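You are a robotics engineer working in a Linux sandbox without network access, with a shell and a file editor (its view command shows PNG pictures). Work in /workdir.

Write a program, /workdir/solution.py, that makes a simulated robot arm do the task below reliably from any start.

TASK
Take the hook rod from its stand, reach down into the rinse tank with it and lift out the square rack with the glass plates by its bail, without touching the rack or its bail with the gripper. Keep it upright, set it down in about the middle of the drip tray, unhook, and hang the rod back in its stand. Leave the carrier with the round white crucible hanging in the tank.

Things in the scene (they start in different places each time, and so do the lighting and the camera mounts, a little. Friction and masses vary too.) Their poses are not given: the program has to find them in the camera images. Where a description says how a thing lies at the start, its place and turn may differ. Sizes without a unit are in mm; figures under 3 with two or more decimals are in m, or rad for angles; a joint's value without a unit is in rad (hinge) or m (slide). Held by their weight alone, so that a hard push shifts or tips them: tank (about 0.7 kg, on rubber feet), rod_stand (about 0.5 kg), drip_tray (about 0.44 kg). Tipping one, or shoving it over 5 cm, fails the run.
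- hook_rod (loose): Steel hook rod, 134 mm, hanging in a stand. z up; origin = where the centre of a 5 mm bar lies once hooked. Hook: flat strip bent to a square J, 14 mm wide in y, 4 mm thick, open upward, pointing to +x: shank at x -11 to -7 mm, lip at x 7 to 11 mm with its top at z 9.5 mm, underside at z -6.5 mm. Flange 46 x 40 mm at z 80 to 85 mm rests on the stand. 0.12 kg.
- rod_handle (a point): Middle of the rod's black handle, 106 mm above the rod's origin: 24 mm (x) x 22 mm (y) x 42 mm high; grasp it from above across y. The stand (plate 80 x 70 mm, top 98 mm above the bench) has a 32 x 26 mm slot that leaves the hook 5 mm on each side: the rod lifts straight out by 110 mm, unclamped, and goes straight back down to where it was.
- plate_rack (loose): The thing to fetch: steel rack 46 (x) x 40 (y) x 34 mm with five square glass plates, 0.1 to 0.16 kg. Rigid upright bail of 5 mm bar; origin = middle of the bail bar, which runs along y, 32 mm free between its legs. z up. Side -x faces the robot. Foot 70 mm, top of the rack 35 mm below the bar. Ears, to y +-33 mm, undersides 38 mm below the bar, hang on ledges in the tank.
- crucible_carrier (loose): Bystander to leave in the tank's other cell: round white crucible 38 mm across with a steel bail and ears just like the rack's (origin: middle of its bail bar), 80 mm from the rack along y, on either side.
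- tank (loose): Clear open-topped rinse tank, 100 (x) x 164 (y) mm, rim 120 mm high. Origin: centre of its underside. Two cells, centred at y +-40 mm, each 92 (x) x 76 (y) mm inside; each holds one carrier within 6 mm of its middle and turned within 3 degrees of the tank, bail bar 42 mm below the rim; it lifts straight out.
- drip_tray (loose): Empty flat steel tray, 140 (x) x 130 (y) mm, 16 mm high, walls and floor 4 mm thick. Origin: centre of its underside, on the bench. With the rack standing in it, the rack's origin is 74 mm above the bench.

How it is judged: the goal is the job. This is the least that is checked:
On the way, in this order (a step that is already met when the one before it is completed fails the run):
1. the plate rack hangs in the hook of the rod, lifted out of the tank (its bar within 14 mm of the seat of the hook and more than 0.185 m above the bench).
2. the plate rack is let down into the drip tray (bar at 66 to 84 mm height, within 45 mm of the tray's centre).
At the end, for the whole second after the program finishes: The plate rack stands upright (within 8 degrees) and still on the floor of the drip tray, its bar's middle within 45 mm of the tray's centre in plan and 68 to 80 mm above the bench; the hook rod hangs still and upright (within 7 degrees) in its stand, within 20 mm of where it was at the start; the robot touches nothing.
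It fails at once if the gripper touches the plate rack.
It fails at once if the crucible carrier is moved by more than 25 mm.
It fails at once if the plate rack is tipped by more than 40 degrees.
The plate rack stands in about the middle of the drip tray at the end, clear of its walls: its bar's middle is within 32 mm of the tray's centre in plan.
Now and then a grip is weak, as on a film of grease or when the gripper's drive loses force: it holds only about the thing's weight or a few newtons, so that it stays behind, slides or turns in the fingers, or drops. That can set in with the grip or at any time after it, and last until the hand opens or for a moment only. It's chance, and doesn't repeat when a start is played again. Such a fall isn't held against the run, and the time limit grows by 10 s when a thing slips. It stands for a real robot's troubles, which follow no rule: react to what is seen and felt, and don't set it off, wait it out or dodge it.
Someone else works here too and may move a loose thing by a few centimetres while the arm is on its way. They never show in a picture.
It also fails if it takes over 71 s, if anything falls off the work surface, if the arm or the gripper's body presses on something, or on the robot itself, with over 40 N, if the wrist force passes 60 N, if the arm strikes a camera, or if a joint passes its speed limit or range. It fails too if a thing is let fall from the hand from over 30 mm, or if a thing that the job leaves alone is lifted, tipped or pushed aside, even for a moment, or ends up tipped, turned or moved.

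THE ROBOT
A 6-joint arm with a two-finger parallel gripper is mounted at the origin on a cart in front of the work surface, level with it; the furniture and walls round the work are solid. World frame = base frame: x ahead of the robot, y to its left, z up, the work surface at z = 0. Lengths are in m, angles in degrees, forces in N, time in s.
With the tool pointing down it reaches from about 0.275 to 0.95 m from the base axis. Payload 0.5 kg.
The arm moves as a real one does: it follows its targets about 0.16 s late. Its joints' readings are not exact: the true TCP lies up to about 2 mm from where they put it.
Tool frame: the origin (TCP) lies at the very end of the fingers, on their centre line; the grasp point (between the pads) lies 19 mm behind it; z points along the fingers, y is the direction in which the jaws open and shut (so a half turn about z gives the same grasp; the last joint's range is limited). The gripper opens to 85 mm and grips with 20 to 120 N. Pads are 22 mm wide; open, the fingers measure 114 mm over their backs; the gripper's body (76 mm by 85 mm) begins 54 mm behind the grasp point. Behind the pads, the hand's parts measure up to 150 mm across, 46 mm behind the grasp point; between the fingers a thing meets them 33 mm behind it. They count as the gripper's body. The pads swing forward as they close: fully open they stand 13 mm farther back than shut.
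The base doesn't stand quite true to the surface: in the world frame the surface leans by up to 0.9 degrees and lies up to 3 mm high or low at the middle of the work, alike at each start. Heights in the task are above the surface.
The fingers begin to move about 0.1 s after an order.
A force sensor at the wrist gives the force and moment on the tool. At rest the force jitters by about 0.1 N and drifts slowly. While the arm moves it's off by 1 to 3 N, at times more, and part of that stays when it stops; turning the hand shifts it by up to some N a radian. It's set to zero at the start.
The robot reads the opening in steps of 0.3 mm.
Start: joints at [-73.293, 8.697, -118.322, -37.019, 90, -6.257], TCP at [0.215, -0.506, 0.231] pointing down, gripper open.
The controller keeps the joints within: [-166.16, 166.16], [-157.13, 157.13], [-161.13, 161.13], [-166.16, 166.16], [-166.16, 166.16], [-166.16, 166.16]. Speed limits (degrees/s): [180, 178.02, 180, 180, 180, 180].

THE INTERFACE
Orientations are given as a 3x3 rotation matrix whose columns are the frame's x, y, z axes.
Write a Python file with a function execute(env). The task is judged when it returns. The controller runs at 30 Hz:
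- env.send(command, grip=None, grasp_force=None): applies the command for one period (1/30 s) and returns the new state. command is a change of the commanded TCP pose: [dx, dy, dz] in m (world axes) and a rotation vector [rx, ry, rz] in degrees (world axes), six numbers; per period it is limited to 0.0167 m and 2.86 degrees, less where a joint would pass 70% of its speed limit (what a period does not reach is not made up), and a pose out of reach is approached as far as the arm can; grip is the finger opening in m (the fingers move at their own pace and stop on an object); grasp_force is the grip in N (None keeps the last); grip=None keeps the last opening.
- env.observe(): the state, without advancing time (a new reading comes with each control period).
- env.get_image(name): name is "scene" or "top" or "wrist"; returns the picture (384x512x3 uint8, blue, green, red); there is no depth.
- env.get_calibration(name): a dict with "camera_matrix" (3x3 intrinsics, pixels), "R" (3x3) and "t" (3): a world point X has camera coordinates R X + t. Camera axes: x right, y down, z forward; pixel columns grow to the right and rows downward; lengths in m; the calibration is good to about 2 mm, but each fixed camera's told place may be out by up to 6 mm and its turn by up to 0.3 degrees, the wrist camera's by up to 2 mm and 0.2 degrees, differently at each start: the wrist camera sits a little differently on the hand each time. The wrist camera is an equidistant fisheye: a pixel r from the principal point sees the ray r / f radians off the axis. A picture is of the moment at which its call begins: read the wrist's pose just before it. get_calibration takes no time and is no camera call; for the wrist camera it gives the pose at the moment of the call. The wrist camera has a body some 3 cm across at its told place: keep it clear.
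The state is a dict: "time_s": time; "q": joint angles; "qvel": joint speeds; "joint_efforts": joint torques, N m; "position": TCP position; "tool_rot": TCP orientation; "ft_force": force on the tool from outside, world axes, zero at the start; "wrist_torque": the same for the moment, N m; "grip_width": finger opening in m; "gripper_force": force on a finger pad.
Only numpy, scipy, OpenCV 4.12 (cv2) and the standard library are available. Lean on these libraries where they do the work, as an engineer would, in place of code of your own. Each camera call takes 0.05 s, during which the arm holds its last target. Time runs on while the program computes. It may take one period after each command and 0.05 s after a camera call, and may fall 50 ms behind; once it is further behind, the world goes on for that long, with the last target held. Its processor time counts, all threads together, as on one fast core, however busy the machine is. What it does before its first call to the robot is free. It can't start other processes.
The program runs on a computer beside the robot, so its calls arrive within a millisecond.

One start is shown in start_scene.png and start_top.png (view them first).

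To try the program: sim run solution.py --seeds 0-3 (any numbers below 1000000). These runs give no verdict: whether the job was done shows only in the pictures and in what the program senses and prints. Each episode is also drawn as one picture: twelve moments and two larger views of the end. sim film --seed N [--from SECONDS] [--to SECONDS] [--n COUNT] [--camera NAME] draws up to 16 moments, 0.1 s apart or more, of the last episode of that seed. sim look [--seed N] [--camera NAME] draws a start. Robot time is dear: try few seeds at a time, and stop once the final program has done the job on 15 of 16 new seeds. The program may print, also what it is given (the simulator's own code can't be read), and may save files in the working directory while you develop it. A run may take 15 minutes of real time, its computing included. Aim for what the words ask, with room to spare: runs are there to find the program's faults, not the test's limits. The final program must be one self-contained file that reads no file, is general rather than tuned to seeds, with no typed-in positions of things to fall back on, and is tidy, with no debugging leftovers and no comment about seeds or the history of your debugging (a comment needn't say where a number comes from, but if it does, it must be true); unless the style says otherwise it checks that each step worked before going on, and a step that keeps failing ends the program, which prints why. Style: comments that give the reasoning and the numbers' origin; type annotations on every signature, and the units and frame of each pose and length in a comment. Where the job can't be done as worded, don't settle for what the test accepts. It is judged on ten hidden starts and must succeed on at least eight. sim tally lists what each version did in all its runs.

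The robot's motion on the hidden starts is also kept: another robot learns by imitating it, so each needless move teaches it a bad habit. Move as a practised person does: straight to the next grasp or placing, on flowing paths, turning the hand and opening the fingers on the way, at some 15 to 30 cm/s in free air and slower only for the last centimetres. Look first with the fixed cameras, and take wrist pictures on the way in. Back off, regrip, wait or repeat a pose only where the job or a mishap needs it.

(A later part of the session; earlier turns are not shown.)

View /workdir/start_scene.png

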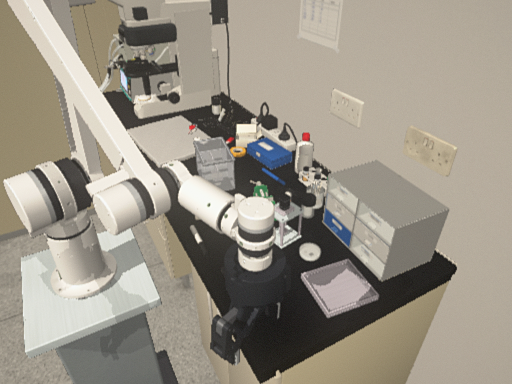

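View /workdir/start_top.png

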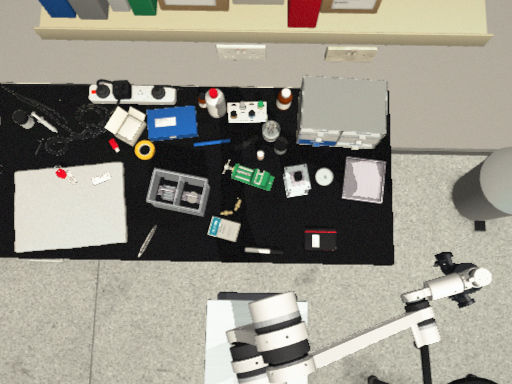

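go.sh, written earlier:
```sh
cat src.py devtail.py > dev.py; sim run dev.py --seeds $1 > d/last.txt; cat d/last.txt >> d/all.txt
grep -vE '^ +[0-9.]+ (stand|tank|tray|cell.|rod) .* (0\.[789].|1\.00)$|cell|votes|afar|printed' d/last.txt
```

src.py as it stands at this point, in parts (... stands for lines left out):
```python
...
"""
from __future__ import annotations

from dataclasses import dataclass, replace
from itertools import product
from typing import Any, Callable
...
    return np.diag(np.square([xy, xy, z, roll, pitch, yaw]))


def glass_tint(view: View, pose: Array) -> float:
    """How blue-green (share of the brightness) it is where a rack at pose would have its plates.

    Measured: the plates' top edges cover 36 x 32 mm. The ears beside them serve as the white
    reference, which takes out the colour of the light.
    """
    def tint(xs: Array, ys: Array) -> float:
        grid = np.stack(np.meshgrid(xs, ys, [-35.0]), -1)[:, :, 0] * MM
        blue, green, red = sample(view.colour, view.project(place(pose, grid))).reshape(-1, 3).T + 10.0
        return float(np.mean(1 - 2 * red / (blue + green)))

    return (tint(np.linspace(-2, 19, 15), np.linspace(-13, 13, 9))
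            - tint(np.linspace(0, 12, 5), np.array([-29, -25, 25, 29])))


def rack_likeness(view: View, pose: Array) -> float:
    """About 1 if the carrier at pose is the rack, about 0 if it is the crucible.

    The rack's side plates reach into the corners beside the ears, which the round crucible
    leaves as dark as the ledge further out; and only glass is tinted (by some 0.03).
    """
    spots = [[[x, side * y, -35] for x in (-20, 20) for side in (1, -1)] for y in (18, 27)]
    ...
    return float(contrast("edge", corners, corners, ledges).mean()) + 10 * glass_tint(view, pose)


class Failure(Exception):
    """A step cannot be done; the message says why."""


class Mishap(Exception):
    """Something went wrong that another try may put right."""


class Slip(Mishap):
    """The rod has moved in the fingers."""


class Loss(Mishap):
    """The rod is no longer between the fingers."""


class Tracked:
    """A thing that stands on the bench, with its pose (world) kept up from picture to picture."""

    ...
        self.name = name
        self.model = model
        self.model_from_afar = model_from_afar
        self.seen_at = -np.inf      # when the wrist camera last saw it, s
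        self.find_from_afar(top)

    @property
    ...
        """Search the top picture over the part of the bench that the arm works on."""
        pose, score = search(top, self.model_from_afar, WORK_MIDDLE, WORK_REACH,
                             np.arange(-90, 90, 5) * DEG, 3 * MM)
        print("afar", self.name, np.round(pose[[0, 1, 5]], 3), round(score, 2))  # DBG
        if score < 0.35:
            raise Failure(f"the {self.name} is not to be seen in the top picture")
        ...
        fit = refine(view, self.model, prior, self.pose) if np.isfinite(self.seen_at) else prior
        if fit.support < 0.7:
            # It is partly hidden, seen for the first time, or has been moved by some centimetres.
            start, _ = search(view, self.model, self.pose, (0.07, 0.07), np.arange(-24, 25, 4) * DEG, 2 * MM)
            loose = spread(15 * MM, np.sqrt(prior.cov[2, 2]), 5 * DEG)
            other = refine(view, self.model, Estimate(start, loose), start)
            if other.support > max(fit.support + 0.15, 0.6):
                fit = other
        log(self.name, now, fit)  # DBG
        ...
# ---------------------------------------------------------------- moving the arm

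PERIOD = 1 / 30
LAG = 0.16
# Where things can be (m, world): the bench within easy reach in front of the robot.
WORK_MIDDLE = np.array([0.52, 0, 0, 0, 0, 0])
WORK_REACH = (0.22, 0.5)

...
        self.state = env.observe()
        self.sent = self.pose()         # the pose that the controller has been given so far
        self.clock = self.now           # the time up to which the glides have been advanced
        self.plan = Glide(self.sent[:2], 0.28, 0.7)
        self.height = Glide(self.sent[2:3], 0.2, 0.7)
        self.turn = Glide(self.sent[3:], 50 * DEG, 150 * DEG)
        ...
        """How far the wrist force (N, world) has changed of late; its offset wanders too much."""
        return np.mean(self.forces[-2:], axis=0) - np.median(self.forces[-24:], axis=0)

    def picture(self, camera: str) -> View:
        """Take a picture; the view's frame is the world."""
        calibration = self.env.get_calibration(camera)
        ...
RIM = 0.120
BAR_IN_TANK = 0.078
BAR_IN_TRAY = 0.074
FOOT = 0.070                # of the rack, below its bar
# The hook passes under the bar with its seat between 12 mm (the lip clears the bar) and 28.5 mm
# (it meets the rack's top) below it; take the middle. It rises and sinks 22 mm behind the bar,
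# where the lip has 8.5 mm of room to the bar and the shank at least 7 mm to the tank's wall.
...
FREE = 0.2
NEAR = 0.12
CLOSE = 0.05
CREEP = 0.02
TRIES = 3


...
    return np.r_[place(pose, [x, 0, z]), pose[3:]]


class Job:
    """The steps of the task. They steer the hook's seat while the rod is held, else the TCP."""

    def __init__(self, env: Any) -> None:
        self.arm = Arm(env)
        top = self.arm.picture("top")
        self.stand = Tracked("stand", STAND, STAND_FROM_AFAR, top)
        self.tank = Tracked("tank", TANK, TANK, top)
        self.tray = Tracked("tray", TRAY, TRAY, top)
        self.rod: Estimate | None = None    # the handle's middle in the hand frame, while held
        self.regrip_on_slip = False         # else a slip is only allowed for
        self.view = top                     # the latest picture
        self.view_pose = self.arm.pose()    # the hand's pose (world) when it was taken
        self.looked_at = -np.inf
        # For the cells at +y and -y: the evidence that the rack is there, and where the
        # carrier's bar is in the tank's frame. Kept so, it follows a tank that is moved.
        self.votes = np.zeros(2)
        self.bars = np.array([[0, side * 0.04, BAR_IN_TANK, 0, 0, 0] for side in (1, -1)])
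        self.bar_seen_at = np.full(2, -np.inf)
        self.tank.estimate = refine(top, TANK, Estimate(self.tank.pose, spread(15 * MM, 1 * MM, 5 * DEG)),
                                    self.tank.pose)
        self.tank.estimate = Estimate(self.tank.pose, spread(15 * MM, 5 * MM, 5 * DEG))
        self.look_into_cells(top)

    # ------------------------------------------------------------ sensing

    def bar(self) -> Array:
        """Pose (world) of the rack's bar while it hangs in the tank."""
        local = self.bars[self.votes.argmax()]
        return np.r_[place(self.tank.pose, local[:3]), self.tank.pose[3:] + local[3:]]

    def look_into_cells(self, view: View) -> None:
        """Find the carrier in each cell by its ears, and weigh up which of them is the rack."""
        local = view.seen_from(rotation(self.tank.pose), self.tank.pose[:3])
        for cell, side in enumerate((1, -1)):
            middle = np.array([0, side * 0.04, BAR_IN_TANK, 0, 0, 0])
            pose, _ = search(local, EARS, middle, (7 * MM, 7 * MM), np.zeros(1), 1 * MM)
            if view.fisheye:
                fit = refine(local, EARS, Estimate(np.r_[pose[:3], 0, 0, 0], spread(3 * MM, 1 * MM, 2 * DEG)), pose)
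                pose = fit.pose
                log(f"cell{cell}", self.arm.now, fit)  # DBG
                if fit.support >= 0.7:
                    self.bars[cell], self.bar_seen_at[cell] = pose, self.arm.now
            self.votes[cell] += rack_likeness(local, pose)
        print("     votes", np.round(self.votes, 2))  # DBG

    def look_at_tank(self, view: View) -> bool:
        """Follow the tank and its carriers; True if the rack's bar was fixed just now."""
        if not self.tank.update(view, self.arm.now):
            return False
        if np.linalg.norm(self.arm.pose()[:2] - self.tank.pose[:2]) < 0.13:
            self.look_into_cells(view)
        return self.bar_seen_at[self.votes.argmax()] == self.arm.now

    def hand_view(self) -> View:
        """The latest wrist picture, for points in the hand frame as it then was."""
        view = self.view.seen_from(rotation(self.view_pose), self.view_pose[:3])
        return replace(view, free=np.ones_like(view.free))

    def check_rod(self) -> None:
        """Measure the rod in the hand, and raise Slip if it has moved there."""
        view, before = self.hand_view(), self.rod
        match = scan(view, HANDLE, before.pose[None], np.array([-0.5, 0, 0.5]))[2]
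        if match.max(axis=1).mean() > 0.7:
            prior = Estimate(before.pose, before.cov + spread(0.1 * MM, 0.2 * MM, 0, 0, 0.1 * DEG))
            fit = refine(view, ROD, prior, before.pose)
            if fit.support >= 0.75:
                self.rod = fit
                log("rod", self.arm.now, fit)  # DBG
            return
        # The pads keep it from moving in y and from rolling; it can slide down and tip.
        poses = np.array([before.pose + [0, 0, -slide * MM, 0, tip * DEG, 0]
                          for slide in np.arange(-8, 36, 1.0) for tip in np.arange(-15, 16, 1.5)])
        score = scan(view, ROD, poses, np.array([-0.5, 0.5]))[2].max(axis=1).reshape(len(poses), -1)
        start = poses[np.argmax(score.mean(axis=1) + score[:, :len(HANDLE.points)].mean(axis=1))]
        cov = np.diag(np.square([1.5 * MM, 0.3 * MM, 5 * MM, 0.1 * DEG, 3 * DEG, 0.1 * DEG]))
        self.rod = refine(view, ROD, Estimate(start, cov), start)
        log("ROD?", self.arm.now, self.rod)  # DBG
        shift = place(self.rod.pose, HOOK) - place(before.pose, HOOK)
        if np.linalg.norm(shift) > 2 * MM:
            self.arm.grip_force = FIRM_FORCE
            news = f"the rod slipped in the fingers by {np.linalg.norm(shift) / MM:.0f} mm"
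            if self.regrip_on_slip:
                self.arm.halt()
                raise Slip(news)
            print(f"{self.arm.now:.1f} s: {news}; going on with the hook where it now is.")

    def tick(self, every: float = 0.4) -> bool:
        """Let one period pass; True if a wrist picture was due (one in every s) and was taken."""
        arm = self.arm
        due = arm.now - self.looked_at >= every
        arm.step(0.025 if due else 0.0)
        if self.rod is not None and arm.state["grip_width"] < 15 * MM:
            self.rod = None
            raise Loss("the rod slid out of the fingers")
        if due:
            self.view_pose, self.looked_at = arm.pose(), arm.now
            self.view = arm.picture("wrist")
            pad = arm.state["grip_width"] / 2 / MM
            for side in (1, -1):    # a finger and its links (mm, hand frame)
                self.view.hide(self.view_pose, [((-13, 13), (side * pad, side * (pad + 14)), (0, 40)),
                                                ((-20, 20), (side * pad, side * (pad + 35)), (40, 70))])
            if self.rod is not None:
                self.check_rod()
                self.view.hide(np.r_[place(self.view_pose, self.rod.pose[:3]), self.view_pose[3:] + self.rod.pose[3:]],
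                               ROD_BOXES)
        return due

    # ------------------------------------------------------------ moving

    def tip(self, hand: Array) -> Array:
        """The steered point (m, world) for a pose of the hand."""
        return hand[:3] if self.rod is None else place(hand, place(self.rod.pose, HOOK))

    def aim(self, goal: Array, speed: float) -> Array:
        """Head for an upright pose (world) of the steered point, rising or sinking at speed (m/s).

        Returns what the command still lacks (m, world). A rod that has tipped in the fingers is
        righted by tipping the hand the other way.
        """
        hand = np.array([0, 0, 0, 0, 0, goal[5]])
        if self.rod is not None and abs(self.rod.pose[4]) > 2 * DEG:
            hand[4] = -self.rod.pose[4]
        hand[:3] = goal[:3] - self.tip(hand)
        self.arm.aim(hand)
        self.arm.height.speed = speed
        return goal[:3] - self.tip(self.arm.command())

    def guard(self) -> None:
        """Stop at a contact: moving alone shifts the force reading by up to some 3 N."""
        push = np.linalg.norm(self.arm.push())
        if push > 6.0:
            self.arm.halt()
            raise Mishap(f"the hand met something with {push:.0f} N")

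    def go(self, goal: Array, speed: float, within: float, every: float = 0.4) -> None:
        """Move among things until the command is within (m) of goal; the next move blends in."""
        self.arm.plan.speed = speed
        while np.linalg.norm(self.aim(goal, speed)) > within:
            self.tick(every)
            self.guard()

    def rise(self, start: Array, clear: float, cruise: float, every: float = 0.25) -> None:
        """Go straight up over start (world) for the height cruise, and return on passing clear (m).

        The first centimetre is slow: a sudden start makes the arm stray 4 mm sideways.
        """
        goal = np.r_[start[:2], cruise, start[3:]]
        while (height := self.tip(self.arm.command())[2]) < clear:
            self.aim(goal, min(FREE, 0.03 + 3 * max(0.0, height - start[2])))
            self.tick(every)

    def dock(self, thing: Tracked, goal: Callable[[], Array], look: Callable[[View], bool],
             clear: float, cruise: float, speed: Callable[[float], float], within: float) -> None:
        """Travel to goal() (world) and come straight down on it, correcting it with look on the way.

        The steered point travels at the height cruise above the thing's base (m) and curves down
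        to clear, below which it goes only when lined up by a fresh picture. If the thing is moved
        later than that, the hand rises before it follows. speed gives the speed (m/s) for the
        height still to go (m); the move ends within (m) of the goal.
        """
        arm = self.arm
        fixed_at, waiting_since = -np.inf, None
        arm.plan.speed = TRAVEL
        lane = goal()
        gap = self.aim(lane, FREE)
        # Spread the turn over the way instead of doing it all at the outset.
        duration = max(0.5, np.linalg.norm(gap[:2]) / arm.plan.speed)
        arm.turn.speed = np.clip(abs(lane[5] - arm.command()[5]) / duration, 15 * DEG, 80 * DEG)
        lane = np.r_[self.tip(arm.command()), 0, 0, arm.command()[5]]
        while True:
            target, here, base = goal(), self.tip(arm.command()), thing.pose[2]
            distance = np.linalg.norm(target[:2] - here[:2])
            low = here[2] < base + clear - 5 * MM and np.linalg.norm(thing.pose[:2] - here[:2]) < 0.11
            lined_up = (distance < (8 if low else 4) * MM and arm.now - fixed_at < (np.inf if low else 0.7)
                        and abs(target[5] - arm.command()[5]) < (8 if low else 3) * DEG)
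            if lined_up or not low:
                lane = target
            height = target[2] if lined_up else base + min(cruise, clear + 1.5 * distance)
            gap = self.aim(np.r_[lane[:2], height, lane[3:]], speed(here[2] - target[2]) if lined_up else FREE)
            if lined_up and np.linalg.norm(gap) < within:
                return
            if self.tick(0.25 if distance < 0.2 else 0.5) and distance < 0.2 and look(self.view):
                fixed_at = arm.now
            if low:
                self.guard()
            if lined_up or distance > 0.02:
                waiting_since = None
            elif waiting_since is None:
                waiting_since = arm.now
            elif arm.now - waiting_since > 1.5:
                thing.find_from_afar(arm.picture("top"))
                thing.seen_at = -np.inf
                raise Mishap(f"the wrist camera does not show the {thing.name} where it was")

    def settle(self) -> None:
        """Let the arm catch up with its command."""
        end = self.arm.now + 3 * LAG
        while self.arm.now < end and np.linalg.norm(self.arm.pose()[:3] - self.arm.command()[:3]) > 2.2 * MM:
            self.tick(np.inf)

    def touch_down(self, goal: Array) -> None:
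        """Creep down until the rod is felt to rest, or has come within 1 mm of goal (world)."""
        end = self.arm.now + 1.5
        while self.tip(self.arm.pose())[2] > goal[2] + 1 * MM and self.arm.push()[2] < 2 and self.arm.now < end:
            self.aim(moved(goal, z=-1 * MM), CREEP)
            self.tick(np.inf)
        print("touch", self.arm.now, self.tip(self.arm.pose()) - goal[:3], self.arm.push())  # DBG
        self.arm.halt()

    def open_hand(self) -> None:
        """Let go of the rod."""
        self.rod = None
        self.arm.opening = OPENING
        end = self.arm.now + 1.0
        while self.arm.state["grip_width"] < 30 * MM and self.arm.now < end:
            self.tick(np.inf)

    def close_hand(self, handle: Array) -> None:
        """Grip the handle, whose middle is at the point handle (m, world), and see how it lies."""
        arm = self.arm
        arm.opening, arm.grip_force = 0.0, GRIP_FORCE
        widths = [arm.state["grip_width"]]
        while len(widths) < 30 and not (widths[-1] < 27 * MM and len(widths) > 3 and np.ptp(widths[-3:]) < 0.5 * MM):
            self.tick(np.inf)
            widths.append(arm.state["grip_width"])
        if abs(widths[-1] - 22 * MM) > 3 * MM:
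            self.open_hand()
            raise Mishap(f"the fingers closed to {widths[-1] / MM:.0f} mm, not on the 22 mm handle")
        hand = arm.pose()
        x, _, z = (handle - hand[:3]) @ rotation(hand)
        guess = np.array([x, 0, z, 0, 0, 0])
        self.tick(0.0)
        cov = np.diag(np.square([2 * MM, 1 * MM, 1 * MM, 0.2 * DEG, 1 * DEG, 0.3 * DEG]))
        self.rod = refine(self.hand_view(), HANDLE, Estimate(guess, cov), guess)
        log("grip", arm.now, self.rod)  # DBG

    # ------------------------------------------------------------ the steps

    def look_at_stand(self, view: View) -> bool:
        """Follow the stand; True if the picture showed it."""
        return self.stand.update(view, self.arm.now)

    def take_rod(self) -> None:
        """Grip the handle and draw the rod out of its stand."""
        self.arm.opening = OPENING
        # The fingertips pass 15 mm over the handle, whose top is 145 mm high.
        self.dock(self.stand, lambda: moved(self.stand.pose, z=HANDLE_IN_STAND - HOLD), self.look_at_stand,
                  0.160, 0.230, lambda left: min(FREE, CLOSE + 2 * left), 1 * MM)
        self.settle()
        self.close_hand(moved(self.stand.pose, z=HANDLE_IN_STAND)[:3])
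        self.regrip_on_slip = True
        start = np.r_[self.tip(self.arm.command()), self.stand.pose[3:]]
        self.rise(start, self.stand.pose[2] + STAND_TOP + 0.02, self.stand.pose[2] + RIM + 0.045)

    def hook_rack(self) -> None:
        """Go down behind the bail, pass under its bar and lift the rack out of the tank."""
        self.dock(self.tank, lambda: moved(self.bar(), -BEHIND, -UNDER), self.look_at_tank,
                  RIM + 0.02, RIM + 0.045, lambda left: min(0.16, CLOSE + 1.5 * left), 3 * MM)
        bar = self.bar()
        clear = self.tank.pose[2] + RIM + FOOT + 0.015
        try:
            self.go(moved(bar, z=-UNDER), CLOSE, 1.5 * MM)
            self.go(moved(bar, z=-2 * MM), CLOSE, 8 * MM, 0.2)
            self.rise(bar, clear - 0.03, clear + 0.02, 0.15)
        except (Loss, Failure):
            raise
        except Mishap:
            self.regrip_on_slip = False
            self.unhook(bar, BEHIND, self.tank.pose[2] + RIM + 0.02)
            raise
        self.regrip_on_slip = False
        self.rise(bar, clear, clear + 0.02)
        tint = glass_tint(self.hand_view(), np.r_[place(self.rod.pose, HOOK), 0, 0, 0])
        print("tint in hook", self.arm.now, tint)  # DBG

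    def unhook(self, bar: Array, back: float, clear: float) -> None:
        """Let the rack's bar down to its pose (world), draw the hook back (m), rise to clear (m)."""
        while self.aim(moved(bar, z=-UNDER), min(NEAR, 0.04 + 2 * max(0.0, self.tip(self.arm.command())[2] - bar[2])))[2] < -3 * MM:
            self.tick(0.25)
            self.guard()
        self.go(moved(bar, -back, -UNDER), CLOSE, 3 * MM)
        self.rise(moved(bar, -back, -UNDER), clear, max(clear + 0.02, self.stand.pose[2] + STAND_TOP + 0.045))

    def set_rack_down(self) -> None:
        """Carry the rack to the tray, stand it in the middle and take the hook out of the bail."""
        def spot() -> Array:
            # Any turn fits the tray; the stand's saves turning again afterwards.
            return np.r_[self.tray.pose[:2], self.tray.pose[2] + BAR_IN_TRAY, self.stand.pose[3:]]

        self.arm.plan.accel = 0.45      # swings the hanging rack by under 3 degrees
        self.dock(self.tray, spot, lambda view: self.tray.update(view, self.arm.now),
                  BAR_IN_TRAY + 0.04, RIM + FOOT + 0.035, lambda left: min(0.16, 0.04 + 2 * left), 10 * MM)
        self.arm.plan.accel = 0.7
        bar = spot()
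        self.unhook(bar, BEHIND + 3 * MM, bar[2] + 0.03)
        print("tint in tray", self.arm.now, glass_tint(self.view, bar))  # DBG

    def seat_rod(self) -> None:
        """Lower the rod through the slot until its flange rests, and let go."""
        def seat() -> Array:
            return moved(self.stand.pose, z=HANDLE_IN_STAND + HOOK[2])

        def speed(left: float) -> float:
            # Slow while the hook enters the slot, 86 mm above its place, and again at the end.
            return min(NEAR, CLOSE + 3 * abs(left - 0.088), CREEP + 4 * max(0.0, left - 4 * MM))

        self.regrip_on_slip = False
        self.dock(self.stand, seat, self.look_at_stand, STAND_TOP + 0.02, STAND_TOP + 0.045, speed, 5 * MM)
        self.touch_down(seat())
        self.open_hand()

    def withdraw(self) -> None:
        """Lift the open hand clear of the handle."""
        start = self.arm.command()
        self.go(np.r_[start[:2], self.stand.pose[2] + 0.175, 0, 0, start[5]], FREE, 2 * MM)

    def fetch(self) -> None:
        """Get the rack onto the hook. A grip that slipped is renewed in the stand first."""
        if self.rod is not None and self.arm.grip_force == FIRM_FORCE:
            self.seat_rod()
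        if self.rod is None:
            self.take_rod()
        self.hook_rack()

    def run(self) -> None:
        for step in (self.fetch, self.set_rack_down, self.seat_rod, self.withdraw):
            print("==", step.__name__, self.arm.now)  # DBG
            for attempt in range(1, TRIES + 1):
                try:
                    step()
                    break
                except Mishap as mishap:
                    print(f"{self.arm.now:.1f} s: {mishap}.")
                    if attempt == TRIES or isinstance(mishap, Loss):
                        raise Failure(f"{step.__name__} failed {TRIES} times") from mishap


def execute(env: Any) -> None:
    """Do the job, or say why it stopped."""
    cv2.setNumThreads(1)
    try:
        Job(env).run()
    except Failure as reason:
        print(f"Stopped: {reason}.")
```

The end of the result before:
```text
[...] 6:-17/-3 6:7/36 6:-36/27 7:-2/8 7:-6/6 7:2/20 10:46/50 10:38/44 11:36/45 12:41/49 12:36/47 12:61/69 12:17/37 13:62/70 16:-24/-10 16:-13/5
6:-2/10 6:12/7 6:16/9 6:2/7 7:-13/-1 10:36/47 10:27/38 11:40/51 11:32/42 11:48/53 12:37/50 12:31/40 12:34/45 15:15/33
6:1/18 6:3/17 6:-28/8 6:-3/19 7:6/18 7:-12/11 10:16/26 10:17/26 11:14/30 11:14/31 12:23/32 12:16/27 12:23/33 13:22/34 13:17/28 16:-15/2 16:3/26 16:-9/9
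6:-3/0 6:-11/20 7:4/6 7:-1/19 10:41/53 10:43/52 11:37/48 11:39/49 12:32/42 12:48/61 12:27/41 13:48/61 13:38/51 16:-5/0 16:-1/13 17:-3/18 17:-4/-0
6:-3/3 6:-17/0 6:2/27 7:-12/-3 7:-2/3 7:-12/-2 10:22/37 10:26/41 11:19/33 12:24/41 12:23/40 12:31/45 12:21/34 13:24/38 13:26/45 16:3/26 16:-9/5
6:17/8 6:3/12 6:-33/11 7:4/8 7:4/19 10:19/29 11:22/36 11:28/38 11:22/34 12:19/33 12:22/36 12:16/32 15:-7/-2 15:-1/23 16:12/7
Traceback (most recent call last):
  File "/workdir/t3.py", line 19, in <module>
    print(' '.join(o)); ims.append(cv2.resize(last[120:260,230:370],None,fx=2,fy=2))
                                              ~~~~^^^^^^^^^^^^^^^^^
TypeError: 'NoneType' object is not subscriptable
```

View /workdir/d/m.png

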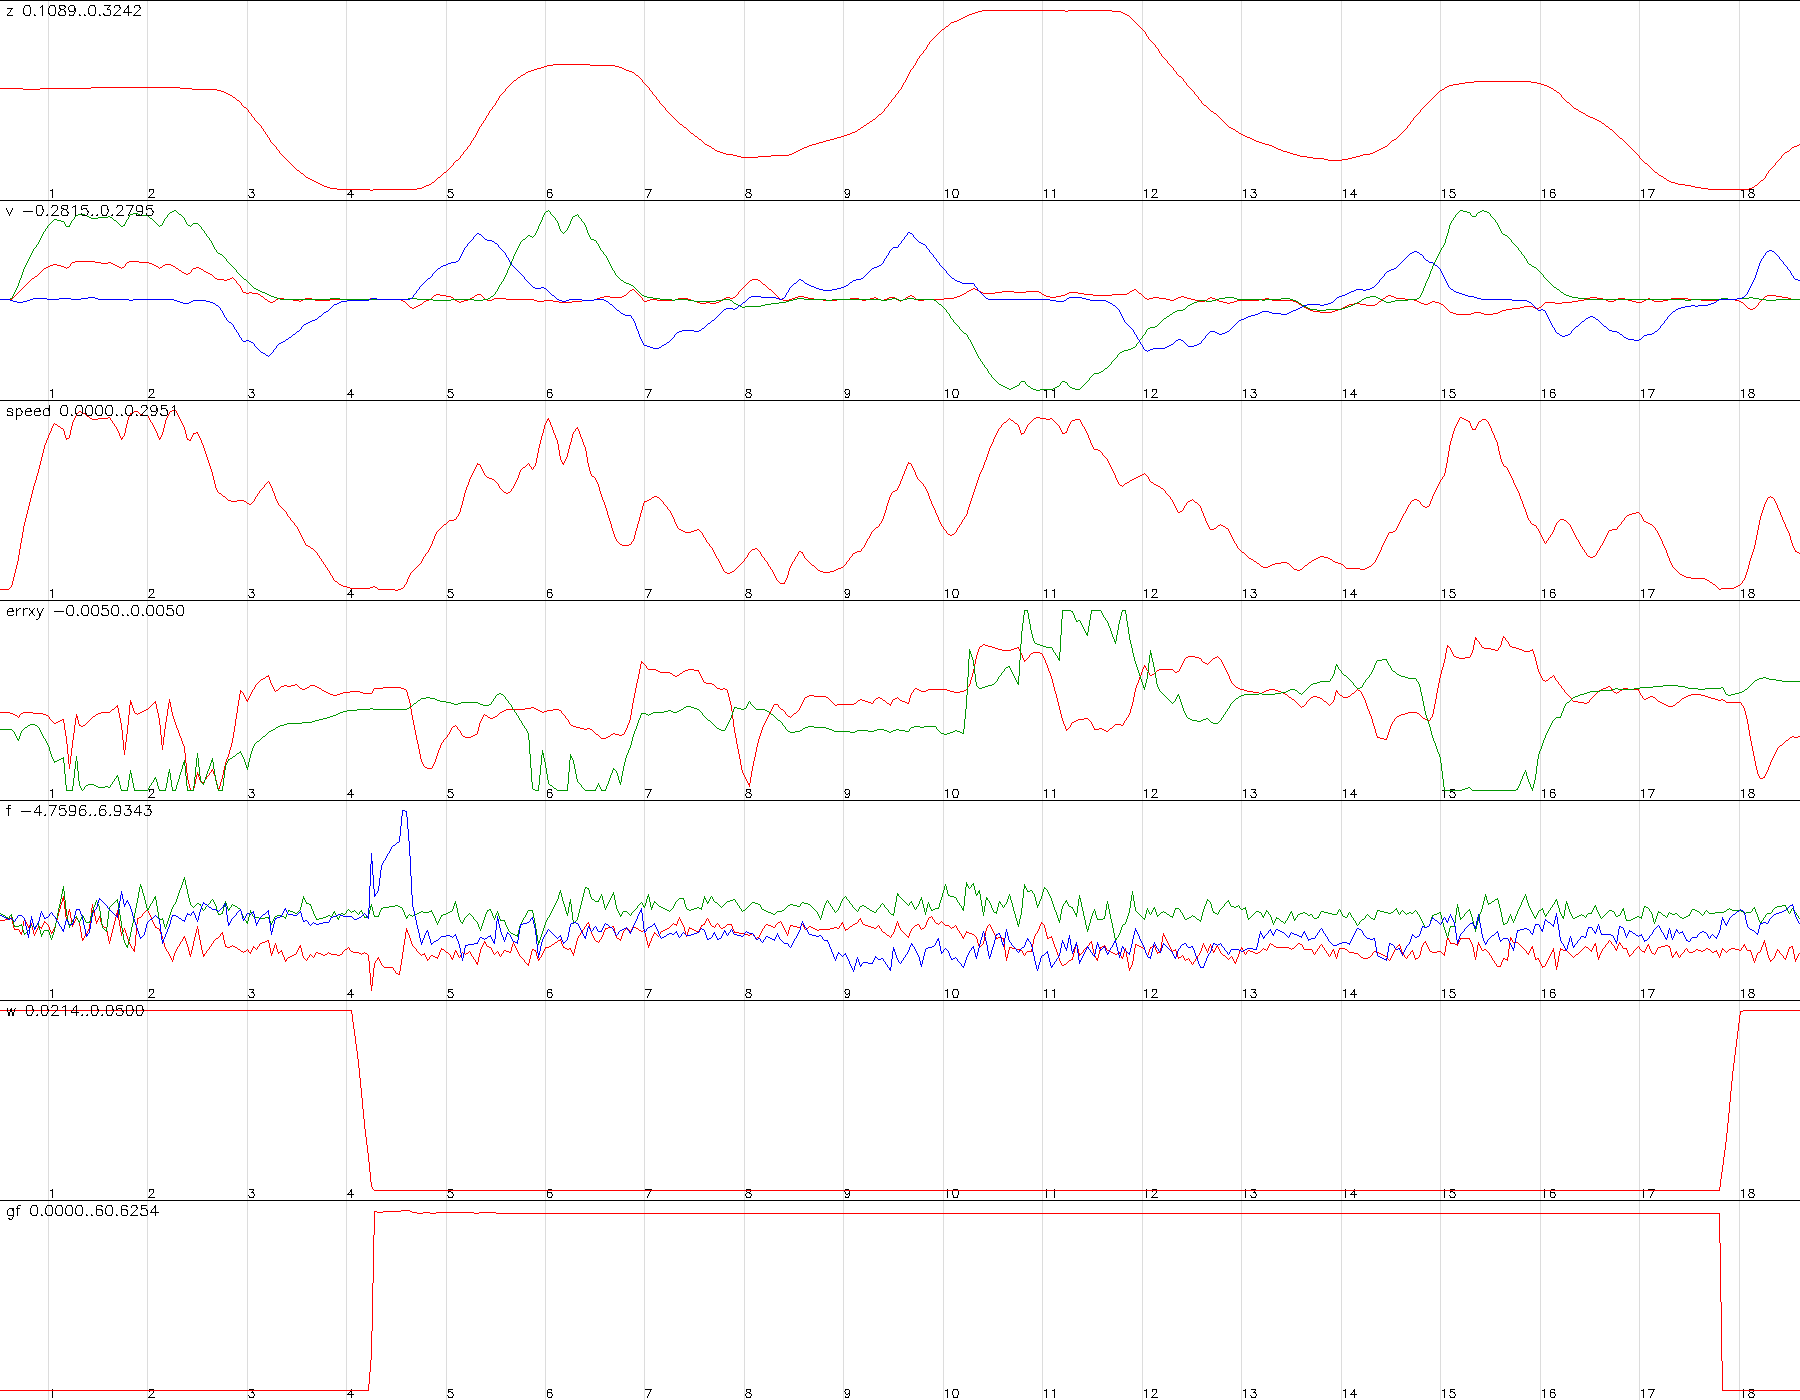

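```bash
cd /workdir; python3 - <<'E'
s=open('src.py').read()
def R(a,b):
    global s
    assert s.count(a)==1,(s.count(a),a)
    s=s.replace(a,b)
a=s.index('def glass_tint'); b=s.index('def rack_likeness')
s=s[:a]+'''def glass_tint(view: View, pose: Array) -> float:
    """How blue-green it is where a rack at pose (view's frame) would have its front three plates.

    Glass gives some 0.04 and steel under 0.01. The place of the ears serves as the white
    reference, which takes out the colour of the light; sunlit glass burns out to white, so the
    most tinted part counts.
    """
    def tints(xs: Array, ys: Array) -> Array:
        grid = np.stack(np.meshgrid(xs, ys, [-35.0]), -1)[:, :, 0] * MM
        blue, green, red = sample(view.colour, view.project(place(pose, grid))).reshape(-1, 3).T + 30.0
        return 1 - 2 * red / (blue + green)

    return float(np.percentile(tints(np.linspace(0, 20, 21), np.linspace(-12, 12, 13)), 80)
                 - np.median(tints(np.linspace(0, 12, 5), np.array([-29, -25, 25, 29]))))


'''+s[b:]
s=s.replace("sunlit glass","brightly lit glass")
R(" (by some 0.03)","")
R('''

class Failure(''','''

def rod_shows(view: View, stand: Array) -> bool:
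    """Whether the black handle rises from the stand at this pose (world); an empty slot is bright."""
    spots = [[[0, y, 118] for y in (-3, 0, 3)], [[35, y, 98] for y in (-15, 0, 15)]]
    handle, plate = sample(view.grey, view.project(place(stand, np.array(spots) * MM)))
    return bool(contrast("edge", plate, plate, handle).mean() > 0.7)


def best_rod_pose(view: View, poses: Array) -> Array:
    """Of a stack of poses (view's frame), the one at which the rod looks most like the picture.

    The handle counts double, since the background cannot mimic it.
    """
    scores = []
    for batch in np.array_split(poses, 1 + len(poses) // 400):    # cv2.remap takes 32767 rows
        match = scan(view, ROD, batch, np.array([-0.5, 0.5]))[2].max(axis=1).reshape(len(batch), -1)
        scores.append(match.mean(axis=1) + match[:, :len(HANDLE.points)].mean(axis=1))
    return poses[np.concatenate(scores).argmax()]


def handle_match(view: View, pose: Array) -> float:
    """How well the handle shows at pose (view's frame) to within a pixel, from 0 to 1."""
    return float(scan(view, HANDLE, pose[None], np.array([-0.5, 0, 0.5]))[2].max(axis=1).mean())


class Failure(''')
R('''class Slip(Mishap):
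    """The rod has moved in the fingers."""


''','')
R('''            start, _ = search(view, self.model, self.pose, (0.07, 0.07), np.arange(-24, 25, 4) * DEG, 2 * MM)
''','''            # From afar, the nearly square stand and tray can also be taken for turned by 90 degrees.
            turns = np.arange(-24, 25, 4) if np.isfinite(self.seen_at) else np.r_[-24:25:4, 82:99:4]
            start, _ = search(view, self.model, self.pose, (0.07, 0.07), turns * DEG, 2 * MM)
            start = np.r_[start[:5], wrap(start[5], np.pi)]     # +x points away from the robot
''')
R("other.support > max(fit.support + 0.15, 0.6)","other.support > max(fit.support + 0.15, 0.65)")
R('''        print("afar"''','''        self.seen_at = -np.inf      # when the wrist camera last saw it, s
        print("afar"''')
R('''        self.seen_at = -np.inf      # when the wrist camera last saw it, s
        self.find''','''        self.find''')
s=s[:s.index('class Job:')]+'''class Job:
    """The steps of the task. They steer the hook's seat while the rod is held, else the TCP."""

    def __init__(self, env: Any) -> None:
        self.arm = Arm(env)
        top = self.arm.picture("top")
        self.stand = Tracked("stand", STAND, STAND_FROM_AFAR, top)
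        self.tank = Tracked("tank", TANK, TANK, top)
        self.tray = Tracked("tray", TRAY, TRAY, top)
        self.rod: Estimate | None = None    # the handle's middle in the hand frame, while held
        self.grip_suspect = False           # this grip has slipped or gone slack
        self.stop_on_slip = False           # if not, a slip is only allowed for
        self.rack_is = "in tank"            # then "on hook", then "in tray"
        self.view = top                     # the latest picture,
        self.view_pose = self.arm.pose()    # the hand's pose (world) for it,
        self.looked_at = self.arm.now       # and its time, s
        # For each cell: the evidence that the rack is there, and the pose of the carrier's bar.
        # That is kept in the tank's frame, so it follows a tank that is moved.
        self.votes = np.zeros(2)
        self.bars = CELLS.copy()
        rough = Estimate(self.tank.pose, spread(15 * MM, 1 * MM, 5 * DEG))
        self.look_into_cells(top, refine(top, TANK, rough, rough.pose).pose)

    # ------------------------------------------------------------ sensing

    def bar(self) -> Array:
        """Pose (world) of the rack's bar while it hangs in the tank."""
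        return compose(self.tank.pose, self.bars[self.votes.argmax()])

    def look_into_cells(self, view: View, tank: Array) -> bool:
        """Find each carrier by its ears, given the tank's pose (world), and weigh up which is the rack.

        True if the rack's pose was fixed, for which only a wrist picture is sharp enough.
        """
        local = view.seen_from(rotation(tank), tank[:3])
        fixed = [False, False]
        for cell, middle in enumerate(CELLS):
            pose, _ = search(local, EARS, middle, (7 * MM, 7 * MM), np.zeros(1), 1 * MM)
            if view.fisheye:
                fit = refine(local, EARS, Estimate(pose, spread(3 * MM, 1 * MM, 2 * DEG)), pose)
                pose, fixed[cell] = fit.pose, fit.support >= 0.65
                log(f"cell{cell}", self.arm.now, fit)  # DBG
                if fixed[cell]:
                    self.bars[cell] = pose
            self.votes[cell] += rack_likeness(local, pose)
        print("     votes", np.round(self.votes, 2))  # DBG
        return fixed[self.votes.argmax()]

    def look_at_tank(self, view: View) -> bool:
        """Follow the tank and, once the camera sees over its walls, the rack; True if that showed."""
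        return (self.tank.update(view, self.arm.now)
                and np.linalg.norm(self.view_pose[:2] - self.tank.pose[:2]) < 0.13
                and self.look_into_cells(view, self.tank.pose))

    def look_at_stand(self, view: View) -> bool:
        """Follow the stand; True if the picture showed it."""
        return self.stand.update(view, self.arm.now)

    def look_at_tray(self, view: View) -> bool:
        """Follow the tray; True if the picture showed it."""
        return self.tray.update(view, self.arm.now)

    def hand_view(self) -> View:
        """The latest wrist picture, with nothing hidden, for points in the hand frame."""
        view = self.view.seen_from(rotation(self.view_pose), self.view_pose[:3])
        return replace(view, free=np.ones_like(view.free))

    def measure_rod(self) -> float:
        """Bring the rod's pose in the hand up to date; returns how far the hook has slipped (m)."""
        view, before = self.hand_view(), self.rod
        match = handle_match(view, before.pose)
        if match > 0.7:
            prior = Estimate(before.pose, before.cov + spread(0.1 * MM, 0.2 * MM, 0, 0, 0.1 * DEG))
            fit = refine(view, ROD, prior, before.pose)
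            if fit.support >= 0.75:     # flange and hook show too
                self.rod = fit
                log("rod", self.arm.now, fit)  # DBG
            return 0.0
        # The pads keep it from moving in y and from rolling. It can slide until the handle's top
        # (21 mm above its middle) leaves them, and tip about the middle of the part they hold.
        x, y, z, roll, pitch, yaw = before.pose
        start = best_rod_pose(view, np.array([
            [x + (height - 21 * MM) / 2 * np.sin(tip), y, height, roll, pitch + tip, yaw]
            for height in np.arange(-21 * MM, z + 8 * MM, MM) for tip in np.arange(-12, 13) * DEG]))
        cov = np.diag(np.square([1 * MM, 0.3 * MM, 4 * MM, 0.1 * DEG, 2 * DEG, 0.1 * DEG]))
        fit = refine(view, ROD, Estimate(start, cov), start)
        log(f"ROD? {match:.2f} {handle_match(view, fit.pose):.2f}", self.arm.now, fit)  # DBG
        if handle_match(view, fit.pose) < match + 0.2:
            return 0.0
        self.rod = fit
        return float(np.linalg.norm(place(fit.pose, HOOK) - place(before.pose, HOOK)))

    def mistrust_grip(self, news: str) -> None:
        """Squeeze harder, and stop if the step can still be taken back."""
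        self.arm.grip_force, self.grip_suspect = FIRM_FORCE, True
        if self.stop_on_slip:
            self.stop_on_slip = False
            self.arm.halt()
            raise Mishap(news)
        print(f"{self.arm.now:.1f} s: {news}; going on.")

    def tick(self, every: float = 0.4) -> bool:
        """Let one period pass and watch the grip; True if a wrist picture (one in every s) was taken."""
        arm = self.arm
        due = arm.now - self.looked_at >= every
        arm.step(0.025 if due else 0.0)
        width = arm.state["grip_width"]
        if self.rod is not None and width < 15 * MM:
            self.rod = None
            arm.halt()
            raise Loss("the rod slid out of the fingers")
        if due:
            self.view_pose, self.looked_at = arm.pose(), arm.now
            self.view = arm.picture("wrist")
            pad = width / 2 / MM
            for side in (1, -1):    # a finger and, roughly, its links (mm, hand frame)
                self.view.hide(self.view_pose, [((-13, 13), (side * pad, side * (pad + 14)), (0, 40)),
                                                ((-20, 20), (side * pad, side * (pad + 35)), (40, 70))])
        if self.rod is None:
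            return due
        if due:
            slip = self.measure_rod()
            self.view.hide(compose(self.view_pose, self.rod.pose), ROD_BOXES)
            if slip > 2 * MM:
                self.mistrust_grip(f"the rod slipped in the fingers by {slip / MM:.0f} mm")
        if arm.state["gripper_force"] < GRIP_FORCE / 4 and not self.grip_suspect:
            self.mistrust_grip("the grip went slack")
        return due

    # ------------------------------------------------------------ moving

    def tip(self, hand: Array) -> Array:
        """The steered point (m, world) for a pose of the hand (world)."""
        return hand[:3] if self.rod is None else place(hand, place(self.rod.pose, HOOK))

    def here(self) -> Array:
        """The upright pose (world) that the command gives the steered point at present."""
        hand = self.arm.command()
        return np.r_[self.tip(hand), 0, 0, hand[5]]

    def aim(self, goal: Array, speed: float) -> Array:
        """Head for an upright pose (world) of the steered point, rising or sinking at speed (m/s).

        Returns what the command still lacks (m, world). A rod that has tipped in the fingers is
        righted by tipping the hand the other way.
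        """
        hand = np.array([0, 0, 0, 0, 0, goal[5]])
        if self.rod is not None and abs(self.rod.pose[4]) > 2 * DEG:
            hand[4] = -self.rod.pose[4]
        hand[:3] = goal[:3] - self.tip(hand)
        self.arm.aim(hand)
        self.arm.height.speed = speed
        return goal[:3] - self.here()[:3]

    def guard(self) -> None:
        """Stop at a contact. Moving shifts the force by up to 3 N, and the rack weighs 1.6 N."""
        push = np.linalg.norm(self.arm.push())
        if push > 6.0:
            self.arm.halt()
            self.arm.forget_forces(3)
            raise Mishap(f"the hand met something with {push:.0f} N")

    def go(self, goal: Array, speed: float, within: float, every: float = 0.4) -> None:
        """Move at speed (m/s) until the command is within (m) of goal (world); the next move blends in."""
        self.arm.plan.speed = speed
        while np.linalg.norm(self.aim(goal, speed)) > within:
            self.tick(every)
            self.guard()

    def rise(self, start: Array, clear: float, cruise: float, every: float = 0.25) -> None:
        """Go straight up over start (world) for the height cruise, and return on passing clear (m, world).

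        The first centimetre is slow: a sudden start makes the arm stray 4 mm sideways.
        """
        goal = np.r_[start[:2], cruise, start[3:]]
        while (height := self.here()[2]) < clear:
            self.aim(goal, min(FREE, 0.03 + 3 * max(0.0, height - start[2])))
            self.tick(every)
            if self.arm.push()[2] < 0:      # a contact that is being left pushes up; a snag pulls
                self.guard()

    def dock(self, thing: Tracked, goal: Callable[[], Array], look: Callable[[View], bool],
             clear: float, cruise: float, speed: Callable[[float], float], within: float) -> None:
        """Travel to goal() (world) and come straight down on it, correcting it with look on the way.

        The steered point travels at the height cruise above the bench (m) and curves down to
        clear, below which it goes only when lined up by a fresh picture. If the thing is moved
        later than that, the hand rises before it follows. speed gives the speed (m/s) for the
        height still to go (m); the move ends within (m) of the goal.
        """
        arm = self.arm
        lane, target = self.here(), goal()
        arm.plan.speed = TRAVEL
        # Spread the turn over the way instead of doing it all at the outset.
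        duration = max(0.5, np.linalg.norm(target[:2] - lane[:2]) / TRAVEL)
        arm.turn.speed = np.clip(abs(target[5] - lane[5]) / duration, 15 * DEG, 75 * DEG)
        fixed_at = busy_at = -np.inf    # when a picture last fixed the goal; when the hand last had work
        while True:
            target, here, bench = goal(), self.here(), thing.pose[2]
            distance = np.linalg.norm(target[:2] - here[:2])
            # Within 11 cm of its middle the hand or its load could strike the thing from the side.
            low = here[2] < bench + clear - 5 * MM and np.linalg.norm(thing.pose[:2] - here[:2]) < 0.11
            slack = 2 if low else 1
            lined_up = (distance < slack * 4 * MM and abs(target[5] - here[5]) < slack * 3 * DEG
                        and (low or arm.now - fixed_at < 0.7))
            if lined_up or not low:
                lane = target
            height = target[2] if lined_up else bench + min(cruise, clear + 1.5 * distance)
            gap = self.aim(np.r_[lane[:2], height, lane[3:]], speed(here[2] - target[2]) if lined_up else FREE)
            if lined_up and np.linalg.norm(gap) < within:
                return
            if self.tick(0.25 if distance < 0.2 else 0.5) and distance < 0.2 and look(self.view):
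                fixed_at = arm.now
            if low:
                try:
                    self.guard()
                except Mishap:
                    self.rise(self.here(), bench + clear, bench + cruise)
                    raise
            if lined_up or distance > 0.02 or np.isinf(busy_at):
                busy_at = arm.now
            elif arm.now - busy_at > 2.0:
                raise Unseen(f"the wrist camera does not show the {thing.name} where it was", thing)

    def settle(self) -> None:
        """Let the arm catch up with its command; friction leaves it up to 2 mm short."""
        end = self.arm.now + 3 * LAG
        while self.arm.now < end and np.linalg.norm(self.arm.pose()[:3] - self.arm.command()[:3]) > 2.2 * MM:
            self.tick(np.inf)

    def touch_down(self, goal: Array) -> None:
        """Creep down until the rod is felt to rest, or has come within 1 mm of goal (world)."""
        end = self.arm.now + 1.5
        while self.tip(self.arm.pose())[2] > goal[2] + 1 * MM and self.arm.push()[2] < 2 and self.arm.now < end:
            self.aim(moved(goal, z=-1 * MM), CREEP)
            self.tick(np.inf)
        print("touch", self.arm.now, self.tip(self.arm.pose()) - goal[:3], self.arm.push())  # DBG
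        self.arm.halt()

    def open_hand(self) -> None:
        """Open until the fingers are clear of the handle."""
        self.rod, self.stop_on_slip = None, False
        self.arm.opening = OPENING
        end = self.arm.now + 1.0
        while self.arm.state["grip_width"] < 32 * MM and self.arm.now < end:
            self.tick(np.inf)

    def close_hand(self, handle: Array) -> None:
        """Grip the handle, whose middle is at about the point handle (m, world), and see how it lies."""
        arm = self.arm
        arm.opening, arm.grip_force, self.grip_suspect = 0.0, GRIP_FORCE, False
        widths = [arm.state["grip_width"]]
        while len(widths) < 30 and (len(widths) < 4 or widths[-1] > 27 * MM or np.ptp(widths[-3:]) > 0.5 * MM):
            self.tick(np.inf)
            widths.append(arm.state["grip_width"])
        if abs(widths[-1] - 22 * MM) > 3 * MM:
            self.open_hand()
            raise Mishap(f"the fingers closed to {widths[-1] / MM:.0f} mm, not on the 22 mm handle")
        self.tick(0.0)
        arm.forget_forces(len(widths))      # the closing pads press the rod onto the stand
        # Its height follows from the stand's; along x the slot leaves it 5 mm of play.
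        x, _, z = (handle - self.view_pose[:3]) @ rotation(self.view_pose)
        view = self.hand_view()
        start = best_rod_pose(view, np.array([[x + play, 0, z, 0, 0, 0] for play in np.arange(-7, 7.1, 0.5) * MM]))
        cov = np.diag(np.square([2 * MM, 1 * MM, 1 * MM, 0.2 * DEG, 1 * DEG, 0.3 * DEG]))
        self.rod = refine(view, HANDLE, Estimate(start, cov), start)
        log("grip", arm.now, self.rod)  # DBG

    def unhook(self, bar: Array, back: float, clear: float) -> None:
        """Let the rack down until its bar is at the pose bar (world), draw the hook back (m) from
        under it and rise to clear (m, world)."""
        under = moved(bar, z=-UNDER)
        while self.aim(under, min(NEAR, LANDING + 2 * max(0.0, self.here()[2] - bar[2])))[2] < -3 * MM:
            self.tick(0.25)
            if self.arm.push()[2] > 4.0:    # the hook is down on the rack's top, so under the bar too
                self.arm.halt()
                self.arm.forget_forces(3)
                under = moved(self.here(), z=ON_RACK - UNDER)
                self.go(under, CLOSE, 2 * MM)
        self.go(moved(under, x=-back), CLOSE, 3 * MM)
        self.rise(moved(under, x=-back), clear, max(clear + 0.025, self.stand.pose[2] + STAND_TOP + 0.045))

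    # ------------------------------------------------------------ the steps

    def take_rod(self) -> None:
        """Grip the handle and draw the rod out of its stand."""
        self.arm.opening = OPENING
        # The fingertips pass 15 mm over the handle, whose top is 145 mm high.
        self.dock(self.stand, lambda: moved(self.stand.pose, z=HANDLE_IN_STAND - HOLD), self.look_at_stand,
                  0.160, 0.230, lambda left: min(FREE, CLOSE + 2 * left), 1 * MM)
        self.settle()
        self.close_hand(moved(self.stand.pose, z=HANDLE_IN_STAND)[:3])
        self.stop_on_slip = True
        bench = self.stand.pose[2]
        try:
            self.rise(self.here(), bench + STAND_TOP + 0.02, bench + RIM + 0.045, 0.15)
        except Mishap:
            self.grip_suspect = True
            raise

    def hook_rack(self) -> None:
        """Go down behind the bail, pass under its bar and lift the rack out of the tank."""
        self.stop_on_slip = True
        self.dock(self.tank, lambda: moved(self.bar(), -BEHIND, -UNDER), self.look_at_tank,
                  RIM + 0.02, RIM + 0.045, lambda left: min(0.16, CLOSE + 1.5 * left), 3 * MM)
        bar, bench = self.bar(), self.tank.pose[2]
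        clear = bench + RIM + FOOT + 0.015
        try:
            self.go(moved(bar, z=-UNDER), CLOSE, 1.5 * MM)
            unloaded = np.mean(self.arm.forces[-10:], axis=0)[2]
            self.go(moved(bar, z=-2 * MM), CLOSE, 8 * MM, 0.2)
            # A weak grip gives way when the load comes on, so the pictures follow closely here.
            self.rise(bar, bar[2] + 0.04, clear + 0.02, 0.15)
            weight = unloaded - np.mean(self.arm.forces[-6:], axis=0)[2]
            self.rise(bar, clear, clear + 0.02)
            left = refine(self.view, EARS, Estimate(bar, spread(2 * MM, 1 * MM, 2 * DEG)), bar)
            print("hooked", self.arm.now, round(weight, 2), left.support)  # DBG
            # The rack weighs at least 1 N, but the sensor alone is not sure enough while moving.
            if weight < 0.8 and left.support > 0.6:
                raise Mishap("the rack stayed in the tank")
        except Loss:
            raise
        except Mishap:
            self.stop_on_slip = False
            self.unhook(bar, BEHIND, bench + RIM + 0.02)
            raise
        self.stop_on_slip, self.rack_is = False, "on hook"

    def set_rack_down(self) -> None:
        """Carry the rack to the tray, stand it in the middle and take the hook out of the bail."""
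        def spot() -> Array:
            # Any turn fits the tray; the stand's saves turning again afterwards.
            return np.r_[self.tray.pose[:2], self.tray.pose[2] + BAR_IN_TRAY, self.stand.pose[3:]]

        self.arm.plan.accel = 0.45      # swings the hanging rack by under 3 degrees
        self.dock(self.tray, spot, self.look_at_tray, BAR_IN_TRAY + 0.04, RIM + FOOT + 0.035,
                  lambda left: min(0.16, LANDING + 2 * left), 10 * MM)
        self.arm.plan.accel = ACCEL
        bar = spot()
        self.rack_is = "in tray"
        # No wall is near here, and the bar may have slid back in the hook: leave more room.
        self.unhook(bar, BEHIND + 3 * MM, bar[2] + 0.03)
        print("tint in tray", self.arm.now, glass_tint(self.view, bar))  # DBG
        if glass_tint(self.view, bar) < 0.012:
            self.rack_is = "not to be seen in the tray"

    def hang_rod(self) -> None:
        """Lower the rod through the slot until its flange rests, and let go."""
        def seat() -> Array:
            return moved(self.stand.pose, z=HANDLE_IN_STAND + HOOK[2])

        def speed(left: float) -> float:
            # Slow while the hook enters the slot, 86 mm above its place, and again at the end.
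            return min(NEAR, CLOSE + 3 * abs(left - 0.086), CREEP + 4 * max(0.0, left - 4 * MM))

        self.stop_on_slip = False
        if np.linalg.norm(self.here()[:2] - self.tank.pose[:2]) < 0.11:
            self.rise(self.here(), self.tank.pose[2] + RIM + 0.02, self.tank.pose[2] + RIM + 0.045)
        self.dock(self.stand, seat, self.look_at_stand, STAND_TOP + 0.02, RIM + 0.025, speed, 5 * MM)
        self.touch_down(seat())
        self.open_hand()

    def withdraw(self) -> None:
        """Lift the open hand 30 mm clear of the handle, and see that the rod hangs in the stand."""
        here = self.here()
        self.go(np.r_[here[:2], max(here[2], self.stand.pose[2] + 0.175), here[3:]], FREE, 2 * MM, 0.25)
        print("rod shows", rod_shows(self.view, self.stand.pose))  # DBG
        if not rod_shows(self.view, self.stand.pose):
            raise Failure("the rod is not to be seen in its stand")

    def after_loss(self) -> None:
        """Go on if the rod has only stayed in its stand or fallen back into it."""
        self.open_hand()
        self.tick(0.0)
        if np.linalg.norm(self.here()[:2] - self.stand.pose[:2]) > 0.05 or not rod_shows(self.view, self.stand.pose):
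            raise Failure(f"the rod has fallen outside its stand, with the rack {self.rack_is}")

    def next_step(self) -> Callable[[], None]:
        """What is to be done now. A suspect grip is renewed in the stand before it takes the rack."""
        if self.rack_is == "in tank":
            if self.rod is None:
                return self.take_rod
            return self.hang_rod if self.grip_suspect else self.hook_rack
        if self.rack_is == "on hook":
            return self.set_rack_down
        return self.withdraw if self.rod is None else self.hang_rod

    def run(self) -> None:
        """Do the steps; one that goes wrong is tried again, up to TRIES times in all."""
        mishaps: Counter[str] = Counter()
        while True:
            step = self.next_step()
            print("==", step.__name__, self.arm.now)  # DBG
            try:
                step()
                if step == self.withdraw:
                    break
            except Mishap as mishap:
                print(f"{self.arm.now:.1f} s: {mishap}.")
                mishaps[step.__name__] += 1
                if mishaps[step.__name__] == TRIES:
                    raise Failure(f"{step.__name__} went wrong {TRIES} times, at last because {mishap}") from mishap
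                if isinstance(mishap, Loss):
                    self.after_loss()
                elif isinstance(mishap, Unseen):
                    mishap.thing.find_from_afar(self.arm.picture("top"))
        if self.rack_is != "in tray":
            raise Failure(f"the rack is {self.rack_is}")


def execute(env: Any) -> None:
    """Do the job, or say why it stopped."""
    cv2.setNumThreads(1)
    try:
        Job(env).run()
    except Failure as reason:
        print(f"Stopped: {reason}.")
    else:
        print("Done: the rack stands in the tray and the rod hangs in its stand.")
'''
R("from dataclasses","from collections import Counter\nfrom dataclasses")
R('''class Tracked:''','''class Unseen(Mishap):
    """A thing is not where it was expected."""

    def __init__(self, news: str, thing: Tracked) -> None:
        super().__init__(news)
        self.thing = thing


class Tracked:''')
R('''def wrap(''','''def compose(outer: Array, inner: Array) -> Array:
    """A pose given in the frame that has the pose outer, in the frame that outer is given in."""
    angles = Rotation.from_matrix(rotation(outer) @ rotation(inner)).as_euler("xyz")
    return np.r_[place(outer, inner[:3]), angles]


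def wrap(''')
R('''    def picture(''','''    def forget_forces(self, count: int) -> None:
        """Leave the last readings, taken in contact, out of the resting level that push() uses."""
        del self.forces[-count:]

    def picture(''')
R("FOOT = 0.070 ","FOOT = 0.070 ")
R("# The hook passes under","CELLS = np.array([[0, side * 0.04, BAR_IN_TANK, 0, 0, 0] for side in (1, -1)])     # bar poses, tank's frame\n# The hook passes under")
R("CREEP = 0.02\n","LANDING = 0.04\nCREEP = 0.02\n")
R("LAG = 0.16\n","LAG = 0.16\nACCEL = 0.7     # m/s^2\n")
s=s.replace("0.28, 0.7)","TRAVEL, ACCEL)").replace("0.2, 0.7)","FREE, ACCEL)")
open('src.py','w').write(s)
E
cat >> devtail.py <<'E'
import os
def inject(env, rec, c, g, f):
    """dev only: loosen the fingers for n periods, dt seconds after the first grip"""
    if not os.path.exists('/workdir/d/inj.txt'): return c, g, f
    s = env.observe()
    if 't0' not in rec and s['gripper_force'] > 30: rec['t0'] = s['time_s']; rec['ev'] = [list(map(float, l.split())) for l in open('/workdir/d/inj.txt')]
    for e in rec.get('ev', []):
        if s['time_s'] - rec['t0'] >= e[0] and e[1] > 0 and g == 0:
            e[1] -= 1; print('inject', s['time_s'], s['grip_width'], round(s['gripper_force'],1)); return c, e[2], f
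    return c, g, f
E
printf '0.4 3 0.0225\n' > d/inj.txt; sh go.sh 1
```

```text
seed 1: ran (21.23 s, 0.53 s of it while the program computed)
  peaks (forces smoothed over 0.04 s; joint_speed as a share of its limit): {'wrist_N': 35.71, 'joint_speed': 0.25}
    == take_rod 0.0
       4.32 grip   [-0.9  0.  12.7] [-0.  -0.5 -0. ] 0.89
    inject 4.65 0.021356 59.8
    inject 4.7333 0.021356 59.8
    4.8 s: the grip went slack.
    == hang_rod 4.7667
    inject 4.7667 0.022199 0.7
    touch 4.9333 [ 0.00167786 -0.00043148  0.01445474] [-2.75351892  0.27056762 12.59550936]
    == take_rod 5.1333
       6.07 grip   [ 3.5  0.  12.8] [-0.  -0.6 -0. ] 0.89
    == hook_rack 6.9833
    hooked 11.45 1.89 0.4117647058823529
    == set_rack_down 11.45
    tint in tray 16.1167 0.021757900645830275
    == hang_rod 16.1167
      16.40 stand  [436.2 -34.4  -2.8] [  0.   -0.  -22.3] 0.66
      16.97 stand  [436.7 -34.7  -2.9] [  0.   -0.  -22.4] 0.65
    touch 19.05 [ 0.00048023 -0.00033629  0.00091834] [-0.04452362 -0.17088653 -0.29482612]
    == withdraw 19.25
    rod shows True
    Done: the rack stands in the tray and the rod hangs in its stand.
    saved /workdir/d/r24842_1570_141.pkl
seed 1 drawn, picture: /workdir/pics/film_18_1.png
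1 run
```

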